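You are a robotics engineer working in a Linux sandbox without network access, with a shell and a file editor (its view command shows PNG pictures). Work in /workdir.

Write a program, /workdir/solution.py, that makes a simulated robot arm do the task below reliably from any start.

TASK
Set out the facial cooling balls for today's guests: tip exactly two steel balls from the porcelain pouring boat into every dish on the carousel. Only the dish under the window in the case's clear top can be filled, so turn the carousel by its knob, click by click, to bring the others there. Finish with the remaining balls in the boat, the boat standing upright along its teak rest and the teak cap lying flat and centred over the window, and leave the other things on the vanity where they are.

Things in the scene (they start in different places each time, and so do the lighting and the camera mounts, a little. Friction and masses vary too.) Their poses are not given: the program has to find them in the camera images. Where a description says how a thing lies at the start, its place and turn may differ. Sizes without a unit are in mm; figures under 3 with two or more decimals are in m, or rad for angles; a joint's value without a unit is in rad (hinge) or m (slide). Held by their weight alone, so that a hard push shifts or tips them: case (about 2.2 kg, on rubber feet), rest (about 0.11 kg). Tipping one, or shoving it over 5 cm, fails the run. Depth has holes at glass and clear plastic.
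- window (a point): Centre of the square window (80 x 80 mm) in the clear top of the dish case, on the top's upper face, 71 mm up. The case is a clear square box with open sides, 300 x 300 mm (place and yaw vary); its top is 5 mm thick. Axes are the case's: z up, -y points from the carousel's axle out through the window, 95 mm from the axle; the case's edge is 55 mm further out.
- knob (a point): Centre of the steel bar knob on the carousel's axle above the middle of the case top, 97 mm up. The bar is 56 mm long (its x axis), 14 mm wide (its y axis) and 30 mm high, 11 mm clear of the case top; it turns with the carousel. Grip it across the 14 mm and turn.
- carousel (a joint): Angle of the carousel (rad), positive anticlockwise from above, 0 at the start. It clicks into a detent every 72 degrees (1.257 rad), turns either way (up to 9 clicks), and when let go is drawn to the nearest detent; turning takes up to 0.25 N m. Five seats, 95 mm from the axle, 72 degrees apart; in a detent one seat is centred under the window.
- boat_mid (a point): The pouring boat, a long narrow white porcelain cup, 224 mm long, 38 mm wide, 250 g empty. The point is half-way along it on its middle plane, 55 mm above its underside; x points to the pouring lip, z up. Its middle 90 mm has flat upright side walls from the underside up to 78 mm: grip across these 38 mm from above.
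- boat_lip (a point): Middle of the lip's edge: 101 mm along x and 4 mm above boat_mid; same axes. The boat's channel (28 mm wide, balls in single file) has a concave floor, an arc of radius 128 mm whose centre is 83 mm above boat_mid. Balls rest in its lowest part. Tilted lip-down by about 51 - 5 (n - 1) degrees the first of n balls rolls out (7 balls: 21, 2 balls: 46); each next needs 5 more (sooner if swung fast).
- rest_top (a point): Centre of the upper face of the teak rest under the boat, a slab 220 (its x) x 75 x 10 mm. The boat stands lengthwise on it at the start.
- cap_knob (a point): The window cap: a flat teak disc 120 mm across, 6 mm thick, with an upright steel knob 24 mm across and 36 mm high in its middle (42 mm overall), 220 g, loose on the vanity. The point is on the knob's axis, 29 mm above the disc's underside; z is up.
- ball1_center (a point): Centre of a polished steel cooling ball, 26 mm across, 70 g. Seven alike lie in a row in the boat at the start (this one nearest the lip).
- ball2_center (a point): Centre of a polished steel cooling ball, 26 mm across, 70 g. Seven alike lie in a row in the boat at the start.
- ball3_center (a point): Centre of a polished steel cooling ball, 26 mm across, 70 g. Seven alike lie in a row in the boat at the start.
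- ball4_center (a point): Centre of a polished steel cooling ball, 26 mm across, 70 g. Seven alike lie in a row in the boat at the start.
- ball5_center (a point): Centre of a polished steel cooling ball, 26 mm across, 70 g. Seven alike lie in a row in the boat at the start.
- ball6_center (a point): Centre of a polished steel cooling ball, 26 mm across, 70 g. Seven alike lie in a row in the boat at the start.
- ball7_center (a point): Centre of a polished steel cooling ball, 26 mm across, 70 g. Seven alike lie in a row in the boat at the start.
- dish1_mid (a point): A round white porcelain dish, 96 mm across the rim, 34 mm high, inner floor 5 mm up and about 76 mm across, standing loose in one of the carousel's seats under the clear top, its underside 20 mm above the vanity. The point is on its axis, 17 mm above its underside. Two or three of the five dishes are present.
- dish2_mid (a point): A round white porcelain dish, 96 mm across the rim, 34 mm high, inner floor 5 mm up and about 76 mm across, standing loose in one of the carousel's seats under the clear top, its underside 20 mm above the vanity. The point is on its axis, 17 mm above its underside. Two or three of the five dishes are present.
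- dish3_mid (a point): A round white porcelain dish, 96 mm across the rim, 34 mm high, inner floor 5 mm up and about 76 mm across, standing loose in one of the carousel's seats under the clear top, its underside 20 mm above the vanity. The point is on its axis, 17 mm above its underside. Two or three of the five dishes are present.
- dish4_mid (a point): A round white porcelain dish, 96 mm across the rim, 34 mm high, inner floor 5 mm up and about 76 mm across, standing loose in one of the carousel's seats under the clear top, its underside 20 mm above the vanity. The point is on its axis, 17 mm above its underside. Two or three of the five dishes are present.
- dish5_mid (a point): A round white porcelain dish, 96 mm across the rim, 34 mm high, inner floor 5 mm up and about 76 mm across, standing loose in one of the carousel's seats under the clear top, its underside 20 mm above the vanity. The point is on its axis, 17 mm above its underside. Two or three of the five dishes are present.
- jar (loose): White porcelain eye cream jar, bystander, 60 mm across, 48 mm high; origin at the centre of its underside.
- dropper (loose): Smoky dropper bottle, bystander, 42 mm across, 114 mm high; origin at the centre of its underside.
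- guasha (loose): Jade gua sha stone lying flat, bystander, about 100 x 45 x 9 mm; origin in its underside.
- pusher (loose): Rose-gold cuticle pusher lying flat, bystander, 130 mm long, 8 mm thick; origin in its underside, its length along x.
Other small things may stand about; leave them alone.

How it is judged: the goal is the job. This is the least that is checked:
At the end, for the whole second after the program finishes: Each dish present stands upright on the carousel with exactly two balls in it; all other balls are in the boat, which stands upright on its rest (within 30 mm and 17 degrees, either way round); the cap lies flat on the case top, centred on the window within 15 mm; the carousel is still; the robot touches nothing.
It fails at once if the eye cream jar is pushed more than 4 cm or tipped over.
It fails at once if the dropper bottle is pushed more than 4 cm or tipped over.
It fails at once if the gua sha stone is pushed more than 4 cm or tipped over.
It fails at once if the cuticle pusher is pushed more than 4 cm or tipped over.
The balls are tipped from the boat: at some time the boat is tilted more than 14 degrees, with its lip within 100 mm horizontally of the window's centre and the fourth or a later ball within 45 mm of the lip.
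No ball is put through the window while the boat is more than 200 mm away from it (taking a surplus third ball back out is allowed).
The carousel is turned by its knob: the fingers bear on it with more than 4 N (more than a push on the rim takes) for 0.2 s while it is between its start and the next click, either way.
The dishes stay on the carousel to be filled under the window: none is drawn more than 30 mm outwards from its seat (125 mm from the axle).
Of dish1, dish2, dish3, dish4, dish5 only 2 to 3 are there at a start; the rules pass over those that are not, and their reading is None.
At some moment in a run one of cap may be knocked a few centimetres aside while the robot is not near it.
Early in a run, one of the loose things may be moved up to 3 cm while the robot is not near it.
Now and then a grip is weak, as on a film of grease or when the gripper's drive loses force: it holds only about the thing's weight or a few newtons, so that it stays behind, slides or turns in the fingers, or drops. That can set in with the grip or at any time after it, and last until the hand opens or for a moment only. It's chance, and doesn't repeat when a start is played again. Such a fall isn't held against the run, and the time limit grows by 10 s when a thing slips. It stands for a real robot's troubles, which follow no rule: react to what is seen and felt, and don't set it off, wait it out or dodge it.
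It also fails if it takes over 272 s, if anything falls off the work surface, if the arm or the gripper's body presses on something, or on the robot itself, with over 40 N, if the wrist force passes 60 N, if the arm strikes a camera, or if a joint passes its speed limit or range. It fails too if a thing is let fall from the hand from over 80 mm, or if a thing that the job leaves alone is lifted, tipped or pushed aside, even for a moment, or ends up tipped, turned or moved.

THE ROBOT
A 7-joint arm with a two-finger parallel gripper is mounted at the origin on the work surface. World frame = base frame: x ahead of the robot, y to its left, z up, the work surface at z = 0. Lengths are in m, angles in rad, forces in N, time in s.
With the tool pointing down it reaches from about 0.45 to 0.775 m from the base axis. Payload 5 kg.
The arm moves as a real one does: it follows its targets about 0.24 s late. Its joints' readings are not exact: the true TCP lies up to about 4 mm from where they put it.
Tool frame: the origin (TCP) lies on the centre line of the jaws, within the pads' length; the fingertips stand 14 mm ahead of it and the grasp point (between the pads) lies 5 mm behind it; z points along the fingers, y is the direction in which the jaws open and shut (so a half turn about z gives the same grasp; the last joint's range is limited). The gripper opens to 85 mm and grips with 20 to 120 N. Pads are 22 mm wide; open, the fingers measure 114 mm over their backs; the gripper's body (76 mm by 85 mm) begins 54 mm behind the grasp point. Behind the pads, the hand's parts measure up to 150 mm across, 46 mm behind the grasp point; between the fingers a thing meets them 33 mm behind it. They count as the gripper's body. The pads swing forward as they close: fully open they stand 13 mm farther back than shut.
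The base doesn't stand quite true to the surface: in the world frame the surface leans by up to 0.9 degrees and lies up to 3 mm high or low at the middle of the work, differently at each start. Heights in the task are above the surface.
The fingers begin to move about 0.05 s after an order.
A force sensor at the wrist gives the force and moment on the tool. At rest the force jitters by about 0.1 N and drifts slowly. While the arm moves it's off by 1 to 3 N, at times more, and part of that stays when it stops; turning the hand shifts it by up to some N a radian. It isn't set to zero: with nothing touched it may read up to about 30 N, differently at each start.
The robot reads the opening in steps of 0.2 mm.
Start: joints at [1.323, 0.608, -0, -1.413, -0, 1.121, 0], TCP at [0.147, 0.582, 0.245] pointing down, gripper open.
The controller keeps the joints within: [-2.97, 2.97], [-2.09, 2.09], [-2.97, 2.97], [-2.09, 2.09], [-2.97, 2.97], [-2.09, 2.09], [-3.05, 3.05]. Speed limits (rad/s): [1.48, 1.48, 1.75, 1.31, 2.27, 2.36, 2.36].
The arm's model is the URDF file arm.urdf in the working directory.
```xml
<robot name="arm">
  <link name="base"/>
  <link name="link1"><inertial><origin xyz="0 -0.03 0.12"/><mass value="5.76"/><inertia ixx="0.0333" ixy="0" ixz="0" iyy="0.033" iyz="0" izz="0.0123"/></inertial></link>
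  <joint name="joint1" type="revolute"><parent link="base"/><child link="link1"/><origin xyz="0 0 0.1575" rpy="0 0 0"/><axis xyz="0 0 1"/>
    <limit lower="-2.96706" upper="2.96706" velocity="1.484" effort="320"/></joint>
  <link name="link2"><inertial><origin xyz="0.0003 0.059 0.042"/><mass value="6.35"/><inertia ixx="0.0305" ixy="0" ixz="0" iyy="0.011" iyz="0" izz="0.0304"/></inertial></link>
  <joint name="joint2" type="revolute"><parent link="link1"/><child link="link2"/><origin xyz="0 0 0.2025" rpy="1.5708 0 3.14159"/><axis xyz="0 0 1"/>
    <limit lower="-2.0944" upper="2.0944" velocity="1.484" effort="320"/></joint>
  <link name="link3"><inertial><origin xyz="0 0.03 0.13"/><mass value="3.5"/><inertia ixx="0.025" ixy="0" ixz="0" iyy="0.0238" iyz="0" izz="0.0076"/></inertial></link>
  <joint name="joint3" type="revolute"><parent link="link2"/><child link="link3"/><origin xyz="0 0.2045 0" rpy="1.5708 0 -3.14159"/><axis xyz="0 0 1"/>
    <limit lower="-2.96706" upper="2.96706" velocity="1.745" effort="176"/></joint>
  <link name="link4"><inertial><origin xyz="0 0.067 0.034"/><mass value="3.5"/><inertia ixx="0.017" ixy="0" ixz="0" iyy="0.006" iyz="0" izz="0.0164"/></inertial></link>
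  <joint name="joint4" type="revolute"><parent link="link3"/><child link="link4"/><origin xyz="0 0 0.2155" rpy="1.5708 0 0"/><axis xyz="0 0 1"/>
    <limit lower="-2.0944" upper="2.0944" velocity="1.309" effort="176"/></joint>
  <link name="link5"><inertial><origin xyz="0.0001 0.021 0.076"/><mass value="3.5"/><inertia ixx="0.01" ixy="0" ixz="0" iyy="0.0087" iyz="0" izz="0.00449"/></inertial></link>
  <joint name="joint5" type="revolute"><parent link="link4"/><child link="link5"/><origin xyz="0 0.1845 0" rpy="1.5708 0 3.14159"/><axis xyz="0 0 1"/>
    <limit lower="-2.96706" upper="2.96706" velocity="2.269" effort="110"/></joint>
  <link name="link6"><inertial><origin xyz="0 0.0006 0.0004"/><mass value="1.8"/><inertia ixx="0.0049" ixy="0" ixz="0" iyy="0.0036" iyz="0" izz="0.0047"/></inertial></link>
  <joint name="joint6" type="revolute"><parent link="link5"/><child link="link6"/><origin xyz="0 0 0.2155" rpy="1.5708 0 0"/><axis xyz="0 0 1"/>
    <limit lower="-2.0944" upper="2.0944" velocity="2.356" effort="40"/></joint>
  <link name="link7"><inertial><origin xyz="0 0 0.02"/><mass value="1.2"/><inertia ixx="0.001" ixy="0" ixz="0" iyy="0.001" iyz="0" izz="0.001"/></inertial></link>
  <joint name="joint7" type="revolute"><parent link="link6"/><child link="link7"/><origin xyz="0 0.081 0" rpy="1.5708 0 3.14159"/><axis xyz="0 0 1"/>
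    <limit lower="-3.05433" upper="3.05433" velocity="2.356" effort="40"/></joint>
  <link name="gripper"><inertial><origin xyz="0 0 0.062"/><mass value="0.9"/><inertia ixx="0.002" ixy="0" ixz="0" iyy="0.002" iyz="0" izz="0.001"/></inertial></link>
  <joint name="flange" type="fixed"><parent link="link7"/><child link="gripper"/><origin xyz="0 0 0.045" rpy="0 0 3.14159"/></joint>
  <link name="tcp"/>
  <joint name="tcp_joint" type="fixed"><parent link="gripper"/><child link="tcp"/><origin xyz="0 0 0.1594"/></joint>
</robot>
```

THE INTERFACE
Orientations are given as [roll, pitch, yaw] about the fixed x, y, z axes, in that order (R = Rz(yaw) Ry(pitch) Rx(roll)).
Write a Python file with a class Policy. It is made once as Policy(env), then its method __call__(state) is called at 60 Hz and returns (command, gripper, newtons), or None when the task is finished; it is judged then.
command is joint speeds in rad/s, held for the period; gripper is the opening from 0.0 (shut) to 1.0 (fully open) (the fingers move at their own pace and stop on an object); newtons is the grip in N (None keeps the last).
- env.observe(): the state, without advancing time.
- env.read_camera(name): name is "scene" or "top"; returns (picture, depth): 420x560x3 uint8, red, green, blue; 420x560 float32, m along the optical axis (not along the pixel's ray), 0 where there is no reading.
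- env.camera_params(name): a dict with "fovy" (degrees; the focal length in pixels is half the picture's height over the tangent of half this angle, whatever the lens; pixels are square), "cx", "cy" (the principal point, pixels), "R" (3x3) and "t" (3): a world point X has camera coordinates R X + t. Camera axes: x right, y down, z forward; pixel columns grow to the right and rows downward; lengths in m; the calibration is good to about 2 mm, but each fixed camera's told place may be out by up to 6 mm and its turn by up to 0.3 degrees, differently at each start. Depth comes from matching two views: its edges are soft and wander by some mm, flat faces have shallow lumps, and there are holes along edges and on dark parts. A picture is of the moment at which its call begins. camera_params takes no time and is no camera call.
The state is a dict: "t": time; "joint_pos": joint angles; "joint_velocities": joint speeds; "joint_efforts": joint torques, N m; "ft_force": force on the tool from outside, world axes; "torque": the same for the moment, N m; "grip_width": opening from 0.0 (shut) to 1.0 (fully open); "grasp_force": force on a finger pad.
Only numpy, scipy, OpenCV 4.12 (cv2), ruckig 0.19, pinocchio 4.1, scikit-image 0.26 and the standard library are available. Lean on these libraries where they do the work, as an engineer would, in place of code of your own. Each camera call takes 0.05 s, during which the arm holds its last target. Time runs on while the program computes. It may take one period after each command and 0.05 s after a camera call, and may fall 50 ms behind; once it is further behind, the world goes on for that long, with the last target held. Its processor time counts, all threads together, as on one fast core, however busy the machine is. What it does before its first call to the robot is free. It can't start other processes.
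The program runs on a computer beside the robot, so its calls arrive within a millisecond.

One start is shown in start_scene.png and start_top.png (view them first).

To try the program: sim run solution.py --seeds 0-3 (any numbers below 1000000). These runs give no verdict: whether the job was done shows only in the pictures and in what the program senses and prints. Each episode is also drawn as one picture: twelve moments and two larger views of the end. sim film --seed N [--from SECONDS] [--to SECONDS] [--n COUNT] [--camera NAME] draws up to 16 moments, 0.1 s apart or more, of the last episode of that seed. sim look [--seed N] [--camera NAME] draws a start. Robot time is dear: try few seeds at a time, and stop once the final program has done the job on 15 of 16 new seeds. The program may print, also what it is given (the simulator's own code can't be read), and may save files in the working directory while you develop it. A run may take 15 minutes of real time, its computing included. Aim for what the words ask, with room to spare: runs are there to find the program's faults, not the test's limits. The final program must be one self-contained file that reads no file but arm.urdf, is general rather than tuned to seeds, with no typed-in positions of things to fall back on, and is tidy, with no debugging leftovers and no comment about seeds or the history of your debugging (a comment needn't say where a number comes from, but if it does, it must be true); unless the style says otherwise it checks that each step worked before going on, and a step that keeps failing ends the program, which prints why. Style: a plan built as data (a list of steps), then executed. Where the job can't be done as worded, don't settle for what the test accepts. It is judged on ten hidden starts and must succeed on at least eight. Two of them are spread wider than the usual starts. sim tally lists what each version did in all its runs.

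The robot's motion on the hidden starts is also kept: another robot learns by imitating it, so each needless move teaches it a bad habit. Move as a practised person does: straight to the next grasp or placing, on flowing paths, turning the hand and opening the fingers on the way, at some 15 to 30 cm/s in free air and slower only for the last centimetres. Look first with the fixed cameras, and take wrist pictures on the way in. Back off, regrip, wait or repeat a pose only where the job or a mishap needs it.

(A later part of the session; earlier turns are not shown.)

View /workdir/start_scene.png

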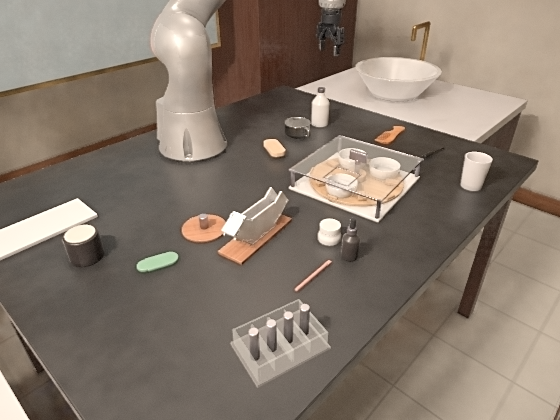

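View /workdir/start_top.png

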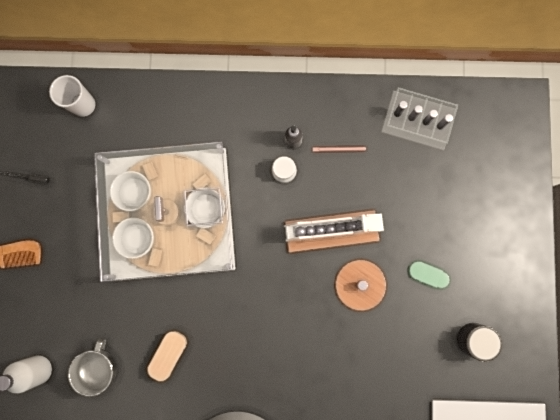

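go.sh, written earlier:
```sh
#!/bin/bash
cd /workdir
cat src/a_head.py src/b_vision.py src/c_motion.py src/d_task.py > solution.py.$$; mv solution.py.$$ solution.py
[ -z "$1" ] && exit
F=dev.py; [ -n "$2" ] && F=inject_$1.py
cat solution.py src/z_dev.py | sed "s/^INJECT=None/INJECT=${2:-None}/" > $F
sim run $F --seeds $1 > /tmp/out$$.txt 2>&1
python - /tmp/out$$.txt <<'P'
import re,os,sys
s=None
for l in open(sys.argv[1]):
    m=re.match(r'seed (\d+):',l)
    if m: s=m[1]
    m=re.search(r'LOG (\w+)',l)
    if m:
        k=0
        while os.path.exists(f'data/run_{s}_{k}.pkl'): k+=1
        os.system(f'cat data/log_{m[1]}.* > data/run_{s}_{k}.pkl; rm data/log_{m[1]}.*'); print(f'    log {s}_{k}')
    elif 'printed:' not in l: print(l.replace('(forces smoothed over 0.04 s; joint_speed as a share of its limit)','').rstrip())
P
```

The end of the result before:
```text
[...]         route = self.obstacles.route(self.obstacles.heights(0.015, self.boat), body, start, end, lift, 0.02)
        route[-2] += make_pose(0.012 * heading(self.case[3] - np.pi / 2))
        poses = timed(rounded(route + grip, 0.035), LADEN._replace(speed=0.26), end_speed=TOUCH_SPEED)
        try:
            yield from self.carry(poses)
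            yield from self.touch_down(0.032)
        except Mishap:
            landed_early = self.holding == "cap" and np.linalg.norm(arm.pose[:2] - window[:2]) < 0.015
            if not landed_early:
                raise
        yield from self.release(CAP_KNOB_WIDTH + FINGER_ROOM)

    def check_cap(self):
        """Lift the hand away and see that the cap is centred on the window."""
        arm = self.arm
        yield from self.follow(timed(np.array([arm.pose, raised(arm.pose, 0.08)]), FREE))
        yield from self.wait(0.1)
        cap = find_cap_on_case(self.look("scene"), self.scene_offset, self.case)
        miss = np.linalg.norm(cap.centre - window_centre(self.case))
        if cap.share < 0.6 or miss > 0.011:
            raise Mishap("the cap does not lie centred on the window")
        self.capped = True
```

```bash
cd /workdir && sim --help; sim tally --help; sim run --help; cat go.sh; ls -t /tmp/bash_jobs.$UID | head -3; grep -l -i "fall" /tmp/bash_jobs.$UID/*/stdout | head -20; grep -n "BOAT_OUTLINE\|def keel_depth" -A6 src/a_head.py src/b_vision.py src/c_motion.py | head -80
```

```bash
cd /workdir && grep -h -i "^seed\|ended\|stopped" /tmp/bash_jobs.$UID/*/stdout | tail -60; ls; sed -n 320,372p src/d_task.py
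```

View /tmp/d.png

```text
usage: sim [-h] {run,look,film,tally} ...

positional arguments:
  {run,look,film,tally}

options:
  -h, --help            show this help message and exit
usage: sim tally [-h] [program]

positional arguments:
  program

options:
  -h, --help  show this help message and exit
usage: sim run [-h] [--seeds SEEDS] [--film] program

positional arguments:
  program

options:
  -h, --help     show this help message and exit
  --seeds SEEDS
  --film
#!/bin/bash
cd /workdir
cat src/a_head.py src/b_vision.py src/c_motion.py src/d_task.py > solution.py.$$; mv solution.py.$$ solution.py
[ -z "$1" ] && exit
F=dev.py; [ -n "$2" ] && F=inject_$1.py
cat solution.py src/z_dev.py | sed "s/^INJECT=None/INJECT=${2:-None}/" > $F
sim run $F --seeds $1 > /tmp/out$$.txt 2>&1
python - /tmp/out$$.txt <<'P'
import re,os,sys
s=None
for l in open(sys.argv[1]):
    m=re.match(r'seed (\d+):',l)
    if m: s=m[1]
    m=re.search(r'LOG (\w+)',l)
    if m:
        k=0
        while os.path.exists(f'data/run_{s}_{k}.pkl'): k+=1
        os.system(f'cat data/log_{m[1]}.* > data/run_{s}_{k}.pkl; rm data/log_{m[1]}.*'); print(f'    log {s}_{k}')
    elif 'printed:' not in l: print(l.replace('(forces smoothed over 0.04 s; joint_speed as a share of its limit)','').rstrip())
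P
dc11f881e717
src/a_head.py:38:BOAT_OUTLINE = 1e-3 * np.array([(-50, 0), (50, 0), (50, 10), (111, 47), (74, 96), (48, 78),
src/a_head.py-39-                                (-48, 78), (-69, 100), (-114, 69), (-111, 47), (-50, 10)])
src/a_head.py-40-BALLS = 7
src/a_head.py-41-BALL_RADIUS = 0.013
src/a_head.py-42-REST_SIZE = (0.220, 0.075)
src/a_head.py-43-REST_TOP = 0.010
src/a_head.py-44-
--
src/a_head.py:102:def keel_depth(tilt):
src/a_head.py-103-    """How far the tilted boat's lowest point lies below its origin."""
src/a_head.py:104:    return -(on_boat(BOAT_OUTLINE, 0) @ rotation(0, tilt).T)[:, 2].min()
src/a_head.py-105-
--
src/b_vision.py:284:    rim = polyline(BOAT_OUTLINE[[4, 5, 6]], 0.008)
src/b_vision.py-285-    for side in (-1, 1):
src/b_vision.py-286-        for y, weight in ((0.0165, 0.5), (0.0105, -0.3), (0.0225, -0.2)):
src/b_vision.py-287-            add(on_boat(rim, side * y), weight)
src/b_vision.py-288-    across = np.linspace(-0.012, 0.012, 5)
src/b_vision.py-289-    for x, z, weight in ((-0.111, 0.071, 0.2), (-0.118, 0.069, -0.2), (-0.066, 0.100, 0.12), (-0.058, 0.100, -0.12),
src/b_vision.py-290-                         (0.103, 0.057, 0.2), (0.112, 0.057, -0.2)):
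--
src/b_vision.py:313:    keel = BOAT_OUTLINE[[4, 3, 2, 1, 0, 10, 9, 8, 7, 6]]
src/b_vision.py:314:    lines = [on_boat(keel, near), on_boat(BOAT_OUTLINE[[7, 8, 9, 10] if sight[0] < 0 else [4, 3, 2]], -near)]
src/b_vision.py:315:    lines += [on_boat(BOAT_OUTLINE[[k, k]], [near, -near]) for k in (7, 8)]
src/b_vision.py-316-    lines = [polyline(line, 0.006) for line in lines]
src/b_vision.py-317-    starts, ends = np.vstack([line[:-1] for line in lines]), np.vstack([line[1:] for line in lines])
src/b_vision.py:318:    inset = on_boat(polyline(BOAT_OUTLINE[[4, 3, 1, 0, 9, 8, 7]] * 0.85 + (0, 0.008), 0.012), near)
src/b_vision.py-319-
src/b_vision.py-320-    grey = cv2.GaussianBlur(cv2.cvtColor(scene.picture, cv2.COLOR_RGB2GRAY).astype(np.float32), (0, 0), 0.6)
src/b_vision.py-321-    slopes = np.dstack([cv2.Sobel(grey, cv2.CV_32F, 1 - k, k, scale=1 / 8) for k in (0, 1)])
src/b_vision.py-322-    pivot = placed(grip, boat)
src/b_vision.py-323-
src/b_vision.py-324-    def scores(tilt, slides):
--
src/c_motion.py:189:            things[self.inside(boat, 0.115, BOAT_WIDTH / 2)] = boat[2] + BOAT_OUTLINE[:, 1].max()
src/c_motion.py-190-        return self.widened(things, margin)
src/c_motion.py-191-
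src/c_motion.py-192-    def clearance(self, heights, body, poses):
src/c_motion.py-193-        """Least height of the body's points over the things, in any of the poses."""
src/c_motion.py-194-        points = np.array([placed(body, pose) for pose in poses])
src/c_motion.py-195-        below = heights[self.cells(points)]
```

```text
arm.urdf
core0.py
data
dev.py
go.sh
inject_0.py
inject_1.py
inject_13.py
inject_17.py
inject_18.py
inject_2.py
pics
probe.py
solution.py
src
start_scene.png
start_top.png
            pried = max(pried, abs(arm.width - self.held_width))
            if pried > 0.009:
                self.at_window = None
                yield from self.release(Arm.FULL_OPENING)
                raise Mishap("the knob turned in the fingers")
        end = arm.actual()
        yield from self.release(KNOB_WIDTH + FINGER_ROOM)
        self.at_window = seat

        # The hand has been led round the axle, which tells where the axle really is.
        swing = (rotation(end[3]) - rotation(start[3]))[:2, :2]
        off_axis = np.r_[np.linalg.solve(swing, (end - start)[:2]), 0]
        error = (end[:3] - rotation(end[3]) @ off_axis - self.knob) * [1, 1, 0]
        if pried < 0.002 and np.linalg.norm(error) < 0.015:
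            arm.recalibrate(error)
            self.calibrated = True

    def read_carousel(self):
        """See where the carousel has come to rest after a failed turn."""
        yield from self.clear_view(-1)
        self.update_carousel(self.look("top"))
        if self.at_window is None:
            raise Mishap("the dishes are not in their seats")

    def check_dish(self, seat):
        """Check the number of balls felt to leave against the top camera, unless the arm hides the dish."""
        felt, empty = self.dishes[seat], self.empty_dishes[seat]

        def count():
            dish = dish_picture(self.look("top"), self.case)
            if dish is None or empty is None:
                return None
            scores = ball_scores(dish, empty)
            sure, possible = (0.8, 0.35) if self.felt_clearly else (0.62, 0.55)
            return int(np.clip(felt, (scores > sure).sum(), (scores > possible).sum()))

        balls = count()
        if balls is None and empty is not None and not self.felt_clearly:
            yield from self.clear_view(-1)
            balls = count()
        if balls not in (None, felt):
            yield from self.wait(0.5)
            balls = count()
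        self.dishes[seat] = felt if balls is None else balls
        self.unchecked = None
        if self.felt_clearly and self.dishes[seat] == felt < BALLS_PER_DISH:
            self.extra_tilt[seat] += 2 * DEG
        if self.dishes[seat] != BALLS_PER_DISH:
            raise Mishap(f"the dish holds {self.dishes[seat]} instead of {BALLS_PER_DISH} balls")

    # ------------------------------------------------------------------------------ the boat

    def hand_for(self, boat):
```

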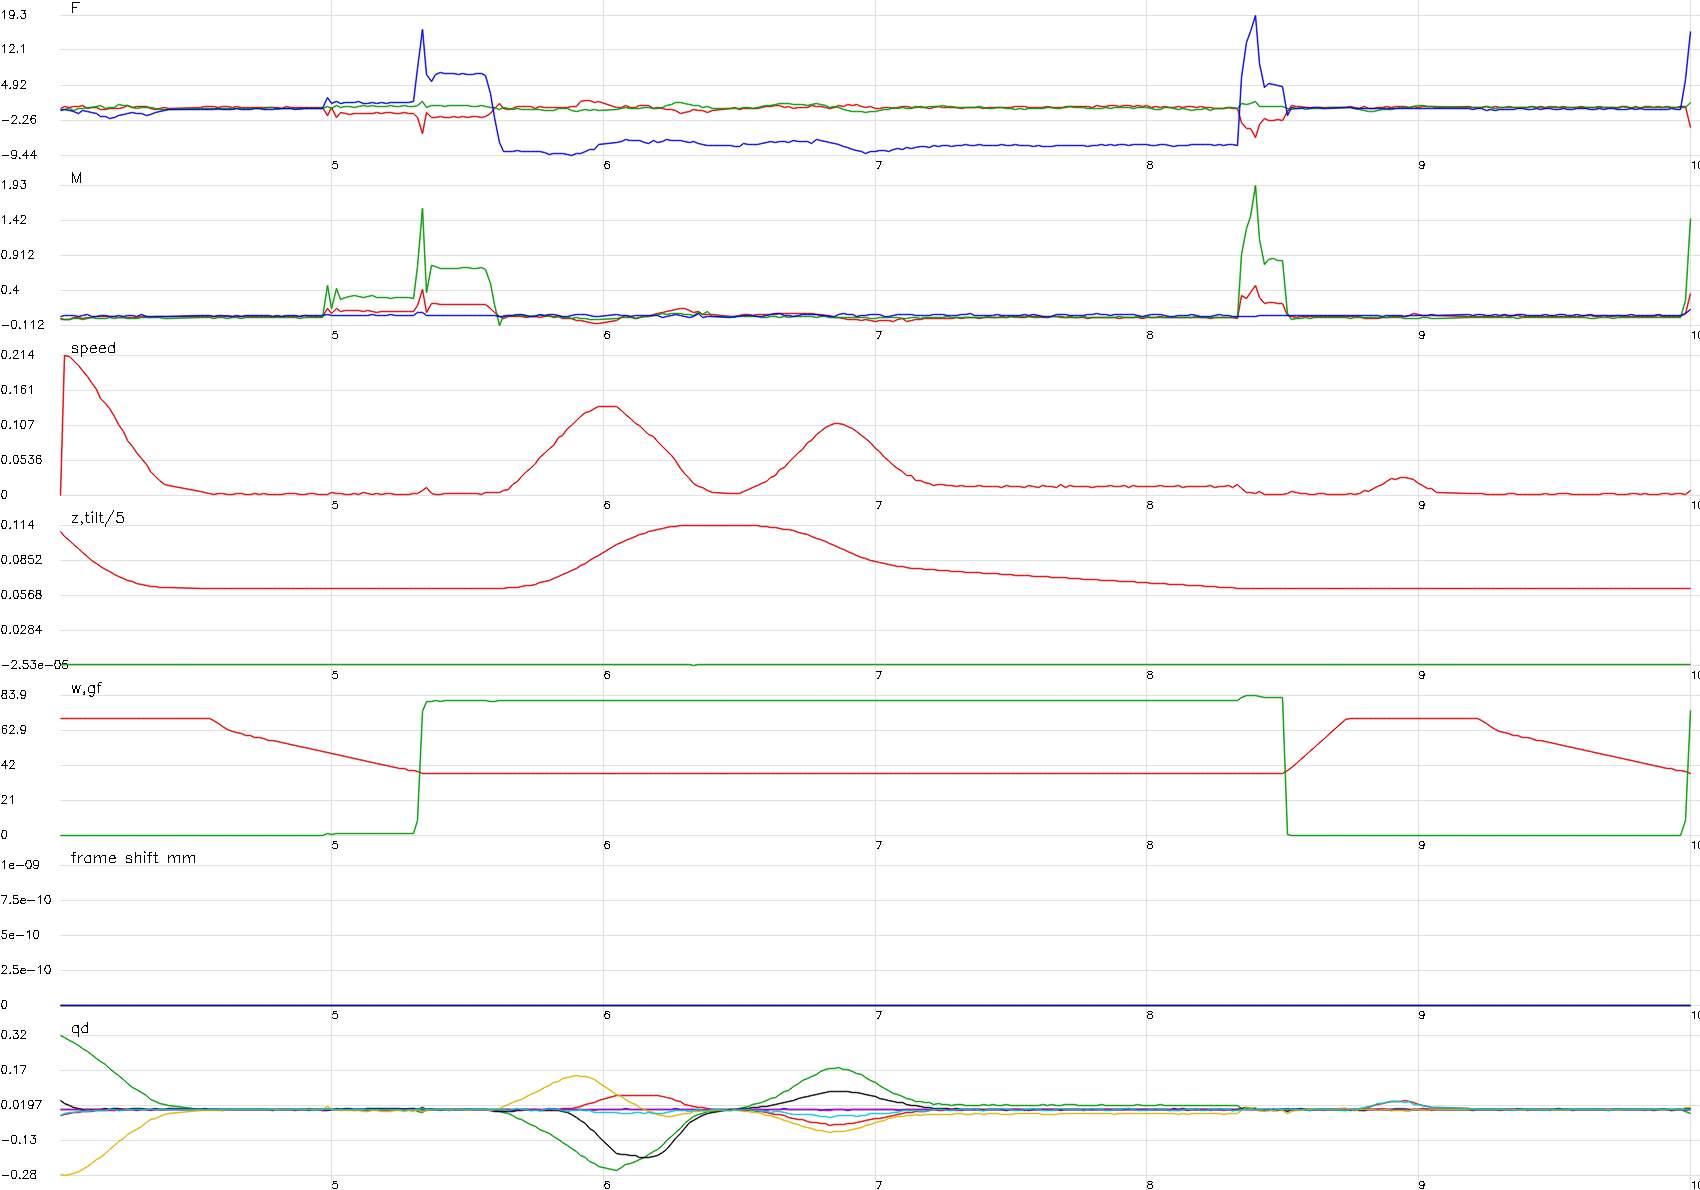

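```bash
cd /workdir && for f in $(ls -tr /tmp/out*.txt); do echo == $f; cut -c1-260 $f | grep -v "LOG\|^$" | head -40; done | head -230; cat /tmp/t11.py
```

```bash
cd /workdir && cat src/a_head.py; sed -n 150,240p src/c_motion.py; cat src/z_dev.py
```

```text
== /tmp/out.txt
seed 10: ran (66.57 s)
  peaks (forces smoothed over 0.04 s; joint_speed as a share of its limit): {'wrist_N': 17.08, 'joint_speed': 0.58}
  printed:
    9.6 s, pour: the boat is slipping in the fingers.
    Done after 65.2 s.
seed 11: ran (69.23 s, 0.07 s of it while the program computed)
  peaks (forces smoothed over 0.04 s; joint_speed as a share of its limit): {'wrist_N': 17.84, 'joint_speed': 0.65}
  printed:
    Done after 67.9 s.
seed 12: stopped at 59.38 s: the program stopped with an error, or used up its computing time (59.38 s, 0.06 s of it while the program computed)
  peaks (forces smoothed over 0.04 s; joint_speed as a share of its limit): {'wrist_N': 19.16, 'joint_speed': 0.56}
  printed:
    Traceback (most recent call last):
      File "/workdir/dev.py", line 1267, in __call__
        s.env.t=st['t']; r=_P.__call__(s,st)
                           ~~~~~~~~~~~^^^^^^
      File "/workdir/dev.py", line 718, in __call__
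        finished = next(self.routine, True)
      File "/workdir/dev.py", line 730, in run
        yield from step.action(*step.args)
      File "/workdir/dev.py", line 1061, in take_boat
        self.update_carousel(self.look("top"))
                             ~~~~~~~~~^^^^^^^
      File "/workdir/dev.py", line 774, in look
        return View(self.cameras[name], *self.env.read_camera(name))
                                         ~~~~~~~~~~~~~~~~~~~~^^^^^^
      File "/workdir/dev.py", line 1251, in read_camera
        s.put(('pic',n,s.t,o.stack(),r,ex)); return r
        ~~~~~^^^^^^^^^^^^^^^^^^^^^^^^^^^^^^
      File "/workdir/dev.py", line 1240, in put
        for p in s.pending: _pk.dump(p,s.f)
                            ~~~~~~~~^^^^^^^
    OSError: [Errno 27] File too large
    15.1 s, check_dish: the dish holds 1 balls.
    38.0 s, pour: the boat is slipping in the fingers.
    44.3 s, pour: the boat is slipping in the fingers.
    59.1 s, check_dish: the dish holds 1 balls.
seed 13: ran (69.03 s, 0.08 s of it while the program computed)
  peaks (forces smoothed over 0.04 s; joint_speed as a share of its limit): {'wrist_N': 16.67, 'joint_speed': 0.51}
  printed:
== /tmp/out3414.txt
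seed 12: ran (81.23 s, 0.05 s of it while the program computed)
  peaks (forces smoothed over 0.04 s; joint_speed as a share of its limit): {'wrist_N': 26.08, 'joint_speed': 0.62}
  printed:
    14.6 s, check_dish: the dish holds 1 instead of 2 balls.
    57.2 s, pour: the boat is slipping in the fingers.
    Done after 79.9 s.
seed 12 drawn, picture: /workdir/pics/film_38_12.png
1 run
== /tmp/out5816.txt
seed 17: ran (56.6 s)
  peaks (forces smoothed over 0.04 s; joint_speed as a share of its limit): {'wrist_N': 24.92, 'joint_speed': 0.54}
  printed:
    INJECT 6.88
    7.4 s, pour: the boat is slipping in the fingers.
    8.2 s, stand_boat: the boat slipped out of the fingers.
    Done after 55.2 s.
seed 17 drawn, picture: /workdir/pics/film_39_17.png
1 run
== /tmp/out7382.txt
seed 13: ran (62.1 s)
  peaks (forces smoothed over 0.04 s; joint_speed as a share of its limit): {'wrist_N': 24.22, 'joint_speed': 0.74}
  printed:
    INJECT 10.37
    11.7 s, stand_boat: the boat slipped out of the fingers.
    Done after 60.8 s.
seed 13 drawn, picture: /workdir/pics/film_40_13.png
1 run
== /tmp/out10455.txt
seed 0: ran (48.25 s, 0.08 s of it while the program computed)
  peaks (forces smoothed over 0.04 s; joint_speed as a share of its limit): {'wrist_N': 18.24, 'joint_speed': 0.55}
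  printed:
    INJECT 10.73
    11.0 s, pour: the boat is slipping in the fingers.
    19.8 s, stand_boat: the boat is slipping in the fingers.
    Done after 46.9 s.
seed 0 drawn, picture: /workdir/pics/film_41_0.png
1 run
== /tmp/out10656.txt
seed 18: ran (55.03 s, 0.05 s of it while the program computed)
  peaks (forces smoothed over 0.04 s; joint_speed as a share of its limit): {'wrist_N': 21.99, 'joint_speed': 0.42}
  printed:
    INJECT 13.05
    17.3 s, check_dish: the dish holds 1 instead of 2 balls.
    Done after 53.7 s.
seed 18 drawn, picture: /workdir/pics/film_44_18.png
1 run
== /tmp/out10468.txt
seed 1: ran (65.92 s, 0.07 s of it while the program computed)
  peaks (forces smoothed over 0.04 s; joint_speed as a share of its limit): {'wrist_N': 16.38, 'joint_speed': 0.48}
  printed:
    48.0 s, lay_cap: the cap slipped out of the fingers.
    INJECT 51.18
    54.7 s, lay_cap: the cap slipped out of the fingers.
    Done after 64.6 s.
seed 1 drawn, picture: /workdir/pics/film_42_1.png
1 run
== /tmp/out10562.txt
seed 2: ran (67.86 s, 0.07 s of it while the program computed)
  peaks (forces smoothed over 0.04 s; joint_speed as a share of its limit): {'wrist_N': 16.77, 'joint_speed': 0.59}
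  printed:
    INJECT 4.28
    20.3 s, check_dish: the dish holds 1 instead of 2 balls.
    42.2 s, pour: the boat is slipping in the fingers.
    Done after 66.5 s.
seed 2 drawn, picture: /workdir/pics/film_43_2.png
1 run
== /tmp/out21699.txt
seed 100: ran (73.21 s, 0.06 s of it while the program computed)
  peaks (forces smoothed over 0.04 s; joint_speed as a share of its limit): {'wrist_N': 22.47, 'joint_speed': 0.45}
  printed:
    6.2 s, pour: the boat is slipping in the fingers.
    Done after 71.9 s.
seed 101: ran (67.41 s, 0.06 s of it while the program computed)
  peaks (forces smoothed over 0.04 s; joint_speed as a share of its limit): {'wrist_N': 25.51, 'joint_speed': 0.53}
  printed:
    Done after 66.1 s.
seed 102: ran (50.01 s, 0.06 s of it while the program computed)
  peaks (forces smoothed over 0.04 s; joint_speed as a share of its limit): {'wrist_N': 14.84, 'joint_speed': 0.65}
  printed:
    Done after 48.7 s.
seed 103: ran (51.05 s)
  peaks (forces smoothed over 0.04 s; joint_speed as a share of its limit): {'wrist_N': 18.45, 'joint_speed': 0.74}
  printed:
    10.7 s, pour: the boat is slipping in the fingers.
    Done after 49.7 s.
seed 104: ran (74.55 s)
  peaks (forces smoothed over 0.04 s; joint_speed as a share of its limit): {'wrist_N': 19.87, 'joint_speed': 0.65}
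  printed:
    65.3 s, lay_cap: the cap slipped out of the fingers.
    Done after 73.2 s.
seed 105: ran (65.78 s, 0.08 s of it while the program computed)
  peaks (forces smoothed over 0.04 s; joint_speed as a share of its limit): {'wrist_N': 30.21, 'joint_speed': 0.52}
  printed:
    Done after 64.4 s.
seed 106: ran (41.84 s, 0.06 s of it while the program computed)
  peaks (forces smoothed over 0.04 s; joint_speed as a share of its limit): {'wrist_N': 17.97, 'joint_speed': 0.71}
  printed:
    Done after 40.5 s.
seed 107: ran (68.1 s)
  peaks (forces smoothed over 0.04 s; joint_speed as a share of its limit): {'wrist_N': 19.16, 'joint_speed': 0.77}
  printed:
    6.2 s, pour: the boat is slipping in the fingers.
    Done after 66.8 s.
seed 100 drawn, picture: /workdir/pics/film_52_100.png
seed 101 drawn, picture: /workdir/pics/film_52_101.png
seed 102 drawn, picture: /workdir/pics/film_52_102.png
seed 103 drawn, picture: /workdir/pics/film_52_103.png
exec(open('/tmp/v.py').read())
tiles=[]
for n in sys.argv[1:]:
    T,V=views(n)
    for name,t,st,v,ex in V[2:]:
        if name=='scene' and ex['holding']=='boat':
            h=ex['hand'].copy(); k=int(ex['half_turns']); h=make_pose(h[:3]+ex['scene_offset'],h[3]-k*np.pi,h[4]*(-1)**k)
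            b=make_pose(placed(-BOAT_GRIP,h),*h[3:]); m,dd=boat_displacement(v,b,BOAT_GRIP)
            print(n,round(t,1),st[1],round(h[2]*1e3),round(h[4]/DEG),round(m,2),dd*[1e3,1e3,1/DEG])
            c=v.camera.project(h[:3]).astype(int); K=3; im=cv2.resize(v.picture[c[1]-38:c[1]+42,c[0]-50:c[0]+50,::-1],None,fx=K,fy=K,interpolation=cv2.INTER_CUBIC)
            cv2.polylines(im,[(((v.camera.project(placed(on_boat(BOAT_OUTLINE,-.019),b))-(c-[50,38])+.5)*K-.5)*16).astype(np.int32)],True,(255,0,255),1,cv2.LINE_AA,4)
            cv2.putText(im,f'{n} {t:.1f}',(5,15),0,.5,(0,255,255)); tiles.append(im)
        if name=='top' and 'check_dish' in st:
            c=v.camera.project(seat_centre(ex['case'],0,.04)).astype(int); im=cv2.resize(v.picture[c[1]-40:c[1]+40,c[0]-50:c[0]+50,::-1],None,fx=3,fy=3,interpolation=cv2.INTER_CUBIC); cv2.putText(im,f'{t:.1f}',(5,15),0,.5,(0,0,255)); tiles.append(im)
sheet(tiles,6)
```

```text
"""Tip two steel balls into every dish on the carousel, stand the boat back and cap the window.

The job is planned as a list of steps from what the fixed cameras show; each step checks its own
result, and after a mishap the plan is rebuilt from the state of the scene.

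All poses are in the surface frame (z = 0 on the vanity, z along its normal), in m and rad.
A pose is [x, y, z, yaw, tilt]; a positive tilt lowers the pose's own x axis.
"""
from collections import Counter, deque, namedtuple
from itertools import permutations

import cv2
import numpy as np
import pinocchio as pin
from scipy import ndimage

cv2.setNumThreads(1)

DT = 1 / 60
DEG = np.pi / 180
UP = np.array([0.0, 0.0, 1.0])

# Case and carousel
CASE_HALF = 0.150
CASE_TOP = 0.071
KNOB_HEIGHT = 0.097
KNOB_WIDTH = 0.014
SEATS = 5
CLICK = 2 * np.pi / SEATS
SEAT_RADIUS = 0.095
DISH_FLOOR = 0.025
BALLS_PER_DISH = 2

# Boat, in its own frame: origin in the middle of the underside, x towards the lip
BOAT_WIDTH = 0.038
BOAT_LIP = np.array([0.101, 0.0, 0.059])
BOAT_ARC_CENTRE = np.array([0.0, 0.0, 0.138])
BOAT_OUTLINE = 1e-3 * np.array([(-50, 0), (50, 0), (50, 10), (111, 47), (74, 96), (48, 78),
                                (-48, 78), (-69, 100), (-114, 69), (-111, 47), (-50, 10)])
BALLS = 7
BALL_RADIUS = 0.013
REST_SIZE = (0.220, 0.075)
REST_TOP = 0.010

# Cap
CAP_RADIUS = 0.060
CAP_THICKNESS = 0.006
CAP_KNOB_WIDTH = 0.024


class Mishap(Exception):
    """A step did not have its intended result."""


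class DeadEnd(Exception):
    """The job cannot be finished from here."""


def rotation(yaw, tilt=0.0):
    return pin.rpy.rpyToMatrix(0.0, float(tilt), float(yaw))


def heading(yaw):
    return np.array([np.cos(yaw), np.sin(yaw), 0.0])


def wrap(angle, period=2 * np.pi):
    return (angle + period / 2) % period - period / 2


def make_pose(point, yaw=0.0, tilt=0.0):
    return np.r_[point, yaw, tilt]


def raised(pose, height):
    return pose + [0, 0, height, 0, 0]


def placed(points, pose):
    """Points given in the frame of `pose`, in the surface frame."""
    return points @ rotation(*pose[3:]).T + pose[:3]


def local(points, pose):
    """Surface-frame points in the frame of `pose`."""
    return (points - pose[:3]) @ rotation(*pose[3:])


def polyline(corners, spacing):
    """Evenly spaced points along the line through `corners`."""
    corners = np.asarray(corners, float)
    along = np.r_[0, np.cumsum(np.linalg.norm(np.diff(corners, axis=0), axis=1))]
    at = np.linspace(0, along[-1], int(along[-1] / spacing) + 2)
    return np.stack([np.interp(at, along, column) for column in corners.T], axis=1)


def on_boat(side_view, y):
    """Points of the boat's side view (x, z), at the distance y from its middle plane."""
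    return np.insert(np.asarray(side_view, float), 1, y, axis=1)


def keel_depth(tilt):
    """How far the tilted boat's lowest point lies below its origin."""
    return -(on_boat(BOAT_OUTLINE, 0) @ rotation(0, tilt).T)[:, 2].min()

    times = np.r_[0, np.cumsum(2 * length / np.maximum(speed[1:] + speed[:-1], 0.02))]
    ticks = np.linspace(0, times[-1], int(np.ceil(times[-1] / DT)) + 1)
    samples = np.stack([np.interp(ticks, times, column) for column in (path / scale).T], axis=1)
    padded = np.pad(samples, ((4, 4), (0, 0)), mode="reflect", reflect_type="odd")
    return ndimage.uniform_filter1d(padded, 7, axis=0)[5:-4]


class Obstacles:
    """Heights of the case and the bystanders; the latter are widened, as they may get nudged."""

    CELL = 0.005
    CORNER = np.array([0.0, -0.75])

    def __init__(self, top, case, boat, cap):
        self.things = np.zeros((220, 300), np.float32)
        self.centres = np.insert(np.moveaxis(np.indices(self.things.shape), 0, -1) * self.CELL + self.CORNER,
                                 2, 0, axis=-1)
        points = top.cloud((top.height > 0.02) & (top.height < 0.2))
        np.maximum.at(self.things, self.cells(points), points[:, 2] * 1.15)
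        for pose, half_x, half_y in ((case, 0.165, 0.165), (boat, 0.13, 0.04), (make_pose(cap), 0.03, 0.03)):
            self.things[self.inside(pose, half_x, half_y)] = 0
        self.things = self.widened(self.things, 0.02)
        self.things[self.inside(case, CASE_HALF, CASE_HALF)] = CASE_TOP

    def cells(self, points):
        index = np.round((points[..., :2] - self.CORNER) / self.CELL).astype(int)
        return tuple(np.moveaxis(np.clip(index, 0, np.array(self.things.shape) - 1), -1, 0))

    def inside(self, pose, half_x, half_y):
        return (abs(local(self.centres, make_pose(pose[:3], pose[3]))[..., :2]) < (half_x, half_y)).all(axis=-1)

    def widened(self, things, margin):
        size = 2 * round(margin / self.CELL) + 1
        return cv2.dilate(things, cv2.getStructuringElement(cv2.MORPH_ELLIPSE, (size, size)))

    def heights(self, margin, boat=None):
        """The map with every thing widened by a margin, and the boat put in where it stands."""
        things = self.things.copy()
        if boat is not None:
            things[self.inside(boat, 0.115, BOAT_WIDTH / 2)] = boat[2] + BOAT_OUTLINE[:, 1].max()
        return self.widened(things, margin)

    def clearance(self, heights, body, poses):
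        """Least height of the body's points over the things, in any of the poses."""
        points = np.array([placed(body, pose) for pose in poses])
        below = heights[self.cells(points)]
        return np.min(np.where(below > 0, points[..., 2] - below, np.inf))

    def route(self, heights, body, start, end, lift, drop):
        """Waypoints that lift a body by `lift` and lower it by `drop`, or by more if things are in the way."""
        for floor in np.arange(0.0, 0.16, 0.01):
            up, over = (raised(pose, max(least, floor - pose[2])) for pose, least in ((start, lift), (end, drop)))
            across = round_base(up, over)
            if self.clearance(heights, body, polyline(across, 0.015)) > 0.008:
                break
        return np.array([start, *across, end])


import pickle as _pk, hashlib as _h, time as _t
class _Env:
    def __init__(s, env): s.env=env; s.f=None; s.pending=[]; s.owner=None; s.t=0
    def put(s,x):
        s.pending.append(x)
        if s.f:
            for p in s.pending: _pk.dump(p,s.f)
            s.pending=[]; s.f.flush()
            if s.f.tell()>4e7: s.k+=1; s.f=open(f'data/log_{s.name}.{s.k:02d}','wb')
    def observe(s): return s.env.observe()
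    def camera_params(s,n):
        p=s.env.camera_params(n); s.put(('par',n,p)); return p
    def read_camera(s,n):
        r=s.env.read_camera(n)
        if s.f is None:
            name=_h.md5(r[0].tobytes()).hexdigest()[:6]+str(int(_t.time()*1e3)%1000); print('LOG',name); s.name=name; s.k=0; s.f=open(f'data/log_{name}.00','wb')
        o=s.owner; ex={k:np.copy(getattr(o,k)) for k in ('case','boat','rest','cap','at_window','half_turns','slip','boat_bias','scene_offset','scene_offset_at_cap') if getattr(o,k,None) is not None}
        if hasattr(o.arm,'pose'): ex['hand']=o.arm.actual(); ex['dishes']=dict(o.dishes); ex['holding']=o.holding
        s.put(('pic',n,s.t,o.stack(),r,ex)); return r
_P=Policy
INJECT=None
class Policy(_P):
    weak=done=False; k0=None; t0=0
    def __init__(s,env):
        e=_Env(env); e.owner=s; _P.__init__(s,e)
    def stack(s):
        g=getattr(s,'routine',None); out=[]
        import sys
        if g is None: return out
        if g.gi_running:
            f=sys._getframe()
            while f: out.insert(0,f.f_code.co_name); f=f.f_back
            return out[out.index('run'):-2]
        while g is not None and g.gi_frame: out.append(g.gi_code.co_name); g=g.gi_yieldfrom
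        return out
    def __call__(s,st):
        s.env.t=st['t']; real=st
        if INJECT and s.weak: st=dict(st,grasp_force=s.arm.newtons if st['grasp_force']>.3 else 0.)
        r=_P.__call__(s,st)
        if INJECT and r is not None:
            k=s.stack()[1]
            s.t0=s.t0 if k==s.k0 else st['t']; s.k0=k
            if not s.done and k==INJECT[0] and st['t']-s.t0>INJECT[1] and (s.holding or (k=='turn_carousel' and len(s.stack())==2)):
                s.done=s.weak=True; s.tw=st['t']; s.g=real['grip_width']+.005; print('INJECT',round(st['t'],2))
            if s.weak:
                if r[1]>0 or st['t']-s.tw>INJECT[2] or (real['grip_width']*85<s.held_width*1e3-1.5): s.weak=False
                else:
                    s.g+=np.clip(real['grasp_force']-INJECT[3],-3,3)*3e-4; r=(r[0],float(s.g),20.)
        st=real
        if r is not None: s.env.put(('tick',dict(st,pose=s.arm.pose.copy(),act=s.arm.actual(),cmd=r,stack=s.stack(),tr=s.arm.surface.translation.copy())))
        return r
```

```bash
cd /workdir && cat /tmp/v.py; cat /tmp/end.py; ls data | tr '\n' ' '; ls pics | tr '\n' ' '
```

```bash
cd /workdir && sed -n 1,150p src/c_motion.py; sed -n 300,350p src/b_vision.py
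```

```text
import sys; sys.path.insert(0,'/tmp')
from lg import *
exec(open('/workdir/solution.py').read())
np.set_printoptions(precision=1,suppress=True,linewidth=220)
def views(n):
    T,P,par=load(n); C={k:Camera(par[k]) for k in par}
    sl=np.mean([surface_slope(C[p[0]],p[3][1]) for p in P[:2]],0)
    R=pin.exp3(np.array([sl[1],-sl[0],0])); m=np.array([.55,0,0]); fr=pin.SE3(R,m-R@m)
    for c in C.values(): c.move_into(fr)
    return T,[(p[0],p[1],p[2],View(C[p[0]],*p[3]),p[4]) for p in P]
def col(h,a,b,hole=None):
    c=cv2.applyColorMap(np.clip((np.nan_to_num(h)-a)/(b-a)*255,0,255).astype(np.uint8),cv2.COLORMAP_TURBO)
    if hole is not None: c[hole]=0
    return c
def sheet(tiles,n,fn='/tmp/d.png'):
    tiles=tiles+[tiles[0]*0]*(-len(tiles)%n); cv2.imwrite(fn,np.vstack([np.hstack(tiles[i:i+n]) for i in range(0,len(tiles),n)]))
exec(open('/tmp/v.py').read())
tiles=[]
for n in sys.argv[1:]:
    T,V=views(n); row=[]; last={}
    for name,t,st,v,ex in V[2:]:
        if name=='top' and 'check_dish' in st: last[int(ex['at_window'])]=(v,ex); lt=v,ex
    v,ex=lt; g=flat_grid(make_pose(ex['case'][:3]+[0,0,.04],ex['case'][3]),.16,.16,.0012); a=v.sample(v.picture,g,cv2.INTER_CUBIC)[...,::-1]
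    name,t,st,v,ex=V[-1]; c=find_cap_on_case(v,ex['scene_offset'],ex['case']); b=cv2.resize(v.picture[120:290,170:440,::-1],(424,267),interpolation=cv2.INTER_CUBIC)
    m,d=boat_displacement(v,make_pose(ex['rest'][:3]+ex['scene_offset'],ex['boat'][3]),BOAT_GRIP)
    print(n,ex['dishes'],'cap',round(c.share,2),(c.centre-window_centre(ex['case']))[:2]*1e3,'boat',round(m,2),d*[1e3,1e3,1/DEG],'shift',(T[-1]['tr']-T[0]['tr'])[:2]*1e3)
    im=np.hstack([a,b]).copy(); cv2.putText(im,n,(3,16),0,.6,(0,0,255),2); tiles.append(im)
sheet(tiles,2 if len(tiles)<9 else 3)
exp.pkl exp15.pkl run_0_0.pkl run_100_0.pkl run_101_0.pkl run_102_0.pkl run_103_0.pkl run_104_0.pkl run_105_0.pkl run_106_0.pkl run_107_0.pkl run_10_0.pkl run_11_0.pkl run_12_0.pkl run_12_1.pkl run_13_0.pkl run_13_1.pkl run_14_0.pkl run_15_0.pkl run_16_0.pkl run_17_0.pkl run_17_1.pkl run_18_0.pkl run_1_0.pkl run_2_0.pkl run_3_0.pkl run_4_0.pkl run_5_0.pkl run_6_0.pkl run_7_0.pkl run_8_0.pkl run_9_0.pkl s0.pkl s1.pkl s10.pkl s11.pkl s12.pkl s13.pkl s14.pkl s15.pkl s16.pkl s17.pkl s18.pkl s19.pkl s2.pkl s3.pkl s4.pkl s5.pkl s6.pkl s7.pkl s8.pkl s9.pkl film_21_15.png film_22_15.png film_23_3.png film_29_4.png film_29_5.png film_29_6.png film_29_7.png film_29_8.png film_29_9.png film_37_10.png film_37_11.png film_37_12.png film_37_13.png film_37_14.png film_37_15.png film_37_16.png film_37_17.png film_38_12.png film_39_17.png film_40_13.png film_41_0.png film_42_1.png film_43_2.png film_44_18.png film_52_100.png film_52_101.png film_52_102.png film_52_103.png film_52_104.png film_52_105.png film_52_106.png film_52_107.png part_0_17.png part_1_13.png
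```

```text

# ---------------------------------------------------------------------------------- the arm

class Arm:
    """Follows a TCP pose with joint speeds and reads the sensors, all in the surface frame."""

    SPEED_LIMITS = np.array([1.48, 1.48, 1.75, 1.31, 2.27, 2.36, 2.36])
    RANGE = np.array([2.97, 2.09, 2.97, 2.09, 2.97, 2.09, 3.05]) - 0.02
    MOVING = [0, 1, 3, 4, 5, 6]             # joint 3 stays put, which keeps the elbow up
    TOOL_DOWN = np.diag([1.0, -1.0, -1.0])
    LEAD = 0.12                             # s of the drive's lag that the targets anticipate
    FULL_OPENING = 0.085

    def __init__(self):
        self.model = pin.buildModelFromUrdf("arm.urdf")
        self.data = self.model.createData()
        self.tcp = self.model.getFrameId("tcp")
        self.surface = pin.SE3.Identity()
        self.forces = deque(maxlen=30)
        self.opening, self.newtons = self.FULL_OPENING, 20.0

    def start(self, surface):
        self.surface = surface
        self.joints = np.array(self.state["joint_pos"])
        self.drive_target = self.joints.copy()
        tool = self.tool(self.joints)
        x_axis = tool.rotation[:, 0]
        self.pose = make_pose(tool.translation, np.arctan2(x_axis[1], x_axis[0]), -np.arcsin(x_axis[2]))
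        self.yaw_zero = self.pose[3] - self.joints[0] + self.joints[6]
        self.start_error = self.solve(self.pose) - self.joints
        self.joints += self.start_error

    def sense(self, state):
        self.state = state
        self.forces.append(self.surface.rotation.T @ state["ft_force"])
        self.moment = self.surface.rotation.T @ state["torque"]

    def tool(self, joints):
        pin.framesForwardKinematics(self.model, self.data, joints)
        return self.surface.actInv(self.data.oMf[self.tcp])

    def solve(self, pose):
        joints = self.joints.copy()
        wanted = self.surface * pin.SE3(rotation(*pose[3:]) @ self.TOOL_DOWN, pose[:3])
        for _ in range(2):
            jacobian = pin.computeFrameJacobian(self.model, self.data, joints, self.tcp,
                                                pin.LOCAL_WORLD_ALIGNED)[:, self.MOVING]
            now = pin.updateFramePlacement(self.model, self.data, self.tcp)
            error = np.r_[wanted.translation - now.translation, pin.log3(wanted.rotation @ now.rotation.T)]
            joints[self.MOVING] += np.linalg.solve(jacobian.T @ jacobian + 1e-5 * np.eye(6), jacobian.T @ error)
        return np.clip(joints, -self.RANGE, self.RANGE)

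    def command(self):
        """(joint speeds, opening, grip) that carry out self.pose for one period."""
        joints = self.solve(self.pose)
        self.start_error *= 0.95
        ahead = joints + self.LEAD * (joints - self.joints) / DT - self.start_error
        speeds = (np.clip(ahead, -self.RANGE, self.RANGE) - self.drive_target) / DT
        speeds /= max(1.0, np.max(abs(speeds) / (0.85 * self.SPEED_LIMITS)))
        self.joints = joints
        self.drive_target += speeds * DT
        return speeds, float(np.clip(self.opening / self.FULL_OPENING, 0, 1)), self.newtons

    def actual(self):
        """The pose the joints report, which trails self.pose."""
        tool = self.tool(np.array(self.state["joint_pos"]))
        x_axis, y_axis = tool.rotation[:, 0], tool.rotation[:, 1]
        yaw = self.pose[3] + wrap(np.arctan2(y_axis[0], -y_axis[1]) - self.pose[3])
        return make_pose(tool.translation, yaw, -np.arcsin(x_axis[2]))

    def force(self, samples=3):
        return np.mean([self.forces[-i] for i in range(1, min(samples, len(self.forces)) + 1)], axis=0)

    @property
    def width(self):
        return self.state["grip_width"] * self.FULL_OPENING

    @property
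    def jolt(self):
        """How sharply the vertical force has just changed."""
        return abs(self.forces[-1][2] - np.median([self.forces[-i][2] for i in range(2, 8)]))

    @property
    def grip_is_weak(self):
        return self.state["grasp_force"] < 0.7 * self.newtons

    def recalibrate(self, error):
        """Shift the frame, given that things are felt `error` away from where the cameras put them."""
        self.surface.translation += self.surface.rotation @ error
        self.pose = self.pose - make_pose(error)

    def grasp_yaw(self, point, yaw, period=np.pi, turn=0.0, spare=0.15):
        """The yaw, among those a period apart, nearest the present one that leaves the last joint room to turn."""
        options = self.pose[3] + wrap(yaw - self.pose[3], period) + period * np.arange(-3, 4)
        last_joint = self.yaw_zero + np.arctan2(point[1], point[0]) - options
        fits = np.maximum(abs(last_joint), abs(last_joint - turn)) < self.RANGE[6] - spare
        return min(options[fits], key=lambda option: abs(option - self.pose[3]))


INNER_REACH = 0.44          # least distance of an upright hand from the base axis

Pace = namedtuple("Pace", "speed acceleration turn_rate tilt_rate")
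FREE = Pace(0.28, 0.7, 1.4, 0.6)
LADEN = Pace(0.22, 0.45, 0.8, 0.55)
TWIST = Pace(0.05, 0.3, 1.0, 0.3)


def round_base(start, end):
    """Waypoints from start to end, bowed outwards if the straight line comes too near the arm's base."""
    line = np.linspace(start, end, 21)
    radii = np.hypot(*line[:, :2].T)
    least, i = min(INNER_REACH, radii[0], radii[-1]), radii.argmin()
    if radii[i] > least - 0.003:
        return [start, end]
    line[i, :2] *= (2 * least - radii[i]) / radii[i]
    return [start, line[i], end]


def rounded(waypoints, radius):
    """Dense poses along the waypoints, each corner replaced by a parabola of up to the given radius."""
    waypoints = np.array(waypoints, float)
    lengths = np.linalg.norm(np.diff(waypoints[:, :3], axis=0), axis=1)
    waypoints = waypoints[np.r_[True, lengths[:-1] > 0.003, True]]
    lengths = np.linalg.norm(np.diff(waypoints[:, :3], axis=0), axis=1) + 1e-9
    u = np.linspace(0, 1, 60)[:, None]
    poses = [waypoints[:1]]
    for i in range(1, len(waypoints) - 1):
        before, corner, after = waypoints[i - 1:i + 2]
        into = corner + (before - corner) * min(radius / lengths[i - 1], 1.0 if i == 1 else 0.5)
        out = corner + (after - corner) * min(radius / lengths[i], 1.0 if i == len(waypoints) - 2 else 0.5)
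        poses.append((1 - u) ** 2 * into + 2 * u * (1 - u) * corner + u ** 2 * out)
    return np.vstack(poses + [waypoints[-1:]])


def timed(poses, pace, start_speed=0.0, end_speed=0.0):
    """One pose per period along a path, as fast as the pace allows, easing in and out."""
    scale = np.array([1, 1, 1, pace.speed / pace.turn_rate, pace.speed / pace.tilt_rate])
    path = polyline(poses * scale, 0.002)
    steps = np.diff(path, axis=0)
    length = np.linalg.norm(steps, axis=1) + 1e-9
    bend = np.linalg.norm(np.diff(steps / length[:, None], axis=0), axis=1) / length[1:]
    bend = ndimage.uniform_filter1d(np.r_[0, bend, 0], 5)
    stretched = np.interp(np.hypot(*path[:, :2].T), (0.66, 0.78), (1.0, 0.55))     # spares the elbow
    speed = np.minimum(pace.speed * stretched, np.sqrt(1.3 * pace.acceleration / np.maximum(bend, 1e-6)))
    speed[0], speed[-1] = start_speed, end_speed
    for i in range(1, len(speed)):
        speed[i] = min(speed[i], np.sqrt(speed[i - 1] ** 2 + 2 * pace.acceleration * length[i - 1]))
    for i in range(len(speed) - 2, -1, -1):
        speed[i] = min(speed[i], np.sqrt(speed[i + 1] ** 2 + 2 * pace.acceleration * length[i]))
    times = np.r_[0, np.cumsum(2 * length / np.maximum(speed[1:] + speed[:-1], 0.02))]
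        k, i = np.unravel_index(scores.argmax(), scores.shape)
        boat += make_pose(shifts[i, 0], steps[k] * turn)
    return scores.max(), boat


def boat_displacement(scene, boat, grip):
    """Match the boat's edges and depth in the scene camera near the pose `boat`.

    Returns (match, [along, up, tilt]): how far it has slid, and turned about its point `grip`.
    """
    camera = scene.camera
    sight = local(camera.origin, boat)
    near = np.sign(sight[1]) * BOAT_WIDTH / 2
    keel = BOAT_OUTLINE[[4, 3, 2, 1, 0, 10, 9, 8, 7, 6]]
    lines = [on_boat(keel, near), on_boat(BOAT_OUTLINE[[7, 8, 9, 10] if sight[0] < 0 else [4, 3, 2]], -near)]
    lines += [on_boat(BOAT_OUTLINE[[k, k]], [near, -near]) for k in (7, 8)]
    lines = [polyline(line, 0.006) for line in lines]
    starts, ends = np.vstack([line[:-1] for line in lines]), np.vstack([line[1:] for line in lines])
    inset = on_boat(polyline(BOAT_OUTLINE[[4, 3, 1, 0, 9, 8, 7]] * 0.85 + (0, 0.008), 0.012), near)

    grey = cv2.GaussianBlur(cv2.cvtColor(scene.picture, cv2.COLOR_RGB2GRAY).astype(np.float32), (0, 0), 0.6)
    slopes = np.dstack([cv2.Sobel(grey, cv2.CV_32F, 1 - k, k, scale=1 / 8) for k in (0, 1)])
    pivot = placed(grip, boat)

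    def scores(tilt, slides):
        turned = make_pose(pivot, boat[3], boat[4] + tilt)
        moves = on_boat(slides, 0) @ rotation(*boat[3:]).T
        shifts = (camera.project(pivot + moves) - camera.project(pivot)).astype(np.float32)[:, None]
        wall = placed(inset - grip, turned)
        a, b, c = (camera.project(points).astype(np.float32)
                   for points in (placed(starts - grip, turned), placed(ends - grip, turned), wall))
        normal = (b - a)[:, ::-1] * np.float32([1, -1]) / np.linalg.norm(b - a, axis=1, keepdims=True)
        across = np.einsum("spk,pk->sp", cv2.remap(slopes, (a + b) / 2 + shifts, None, cv2.INTER_LINEAR), normal)
        depth = cv2.remap(scene.depth, c + shifts, None, cv2.INTER_NEAREST)
        off = abs(depth - (wall - camera.origin) @ camera.R[2] - (moves @ camera.R[2])[:, None])
        return 0.7 * np.tanh(abs(across) / 14).mean(axis=1) + 0.3 * np.clip(1.5 - off / 0.03, 0, 1).mean(axis=1)

    def search(around, tilts, alongs, ups):
        slides = around[:2] + 1e-3 * np.stack(np.meshgrid(alongs, ups), axis=-1).reshape(-1, 2)
        tilts = around[2] + tilts * DEG
        table = np.array([scores(tilt, slides) for tilt in tilts])
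        k, i = np.unravel_index(table.argmax(), table.shape)
        return table.max(), np.r_[slides[i], tilts[k]]

    _, rough = search(np.zeros(3), np.arange(-45, 46, 3), np.arange(-20, 21, 5), np.arange(-42, 13, 3))
    return search(rough, np.arange(-3, 4), np.arange(-4, 5, 2), np.arange(-3, 4))


def dish_picture(top, case):
    """(log brightness, height) over the dish under the window on a 1 mm grid, or None if it is hidden."""
    grid = flat_grid(make_pose(seat_centre(case, 0, DISH_FLOOR + 1.5 * BALL_RADIUS), case[3]), 0.05, 0.05, 0.001)
```

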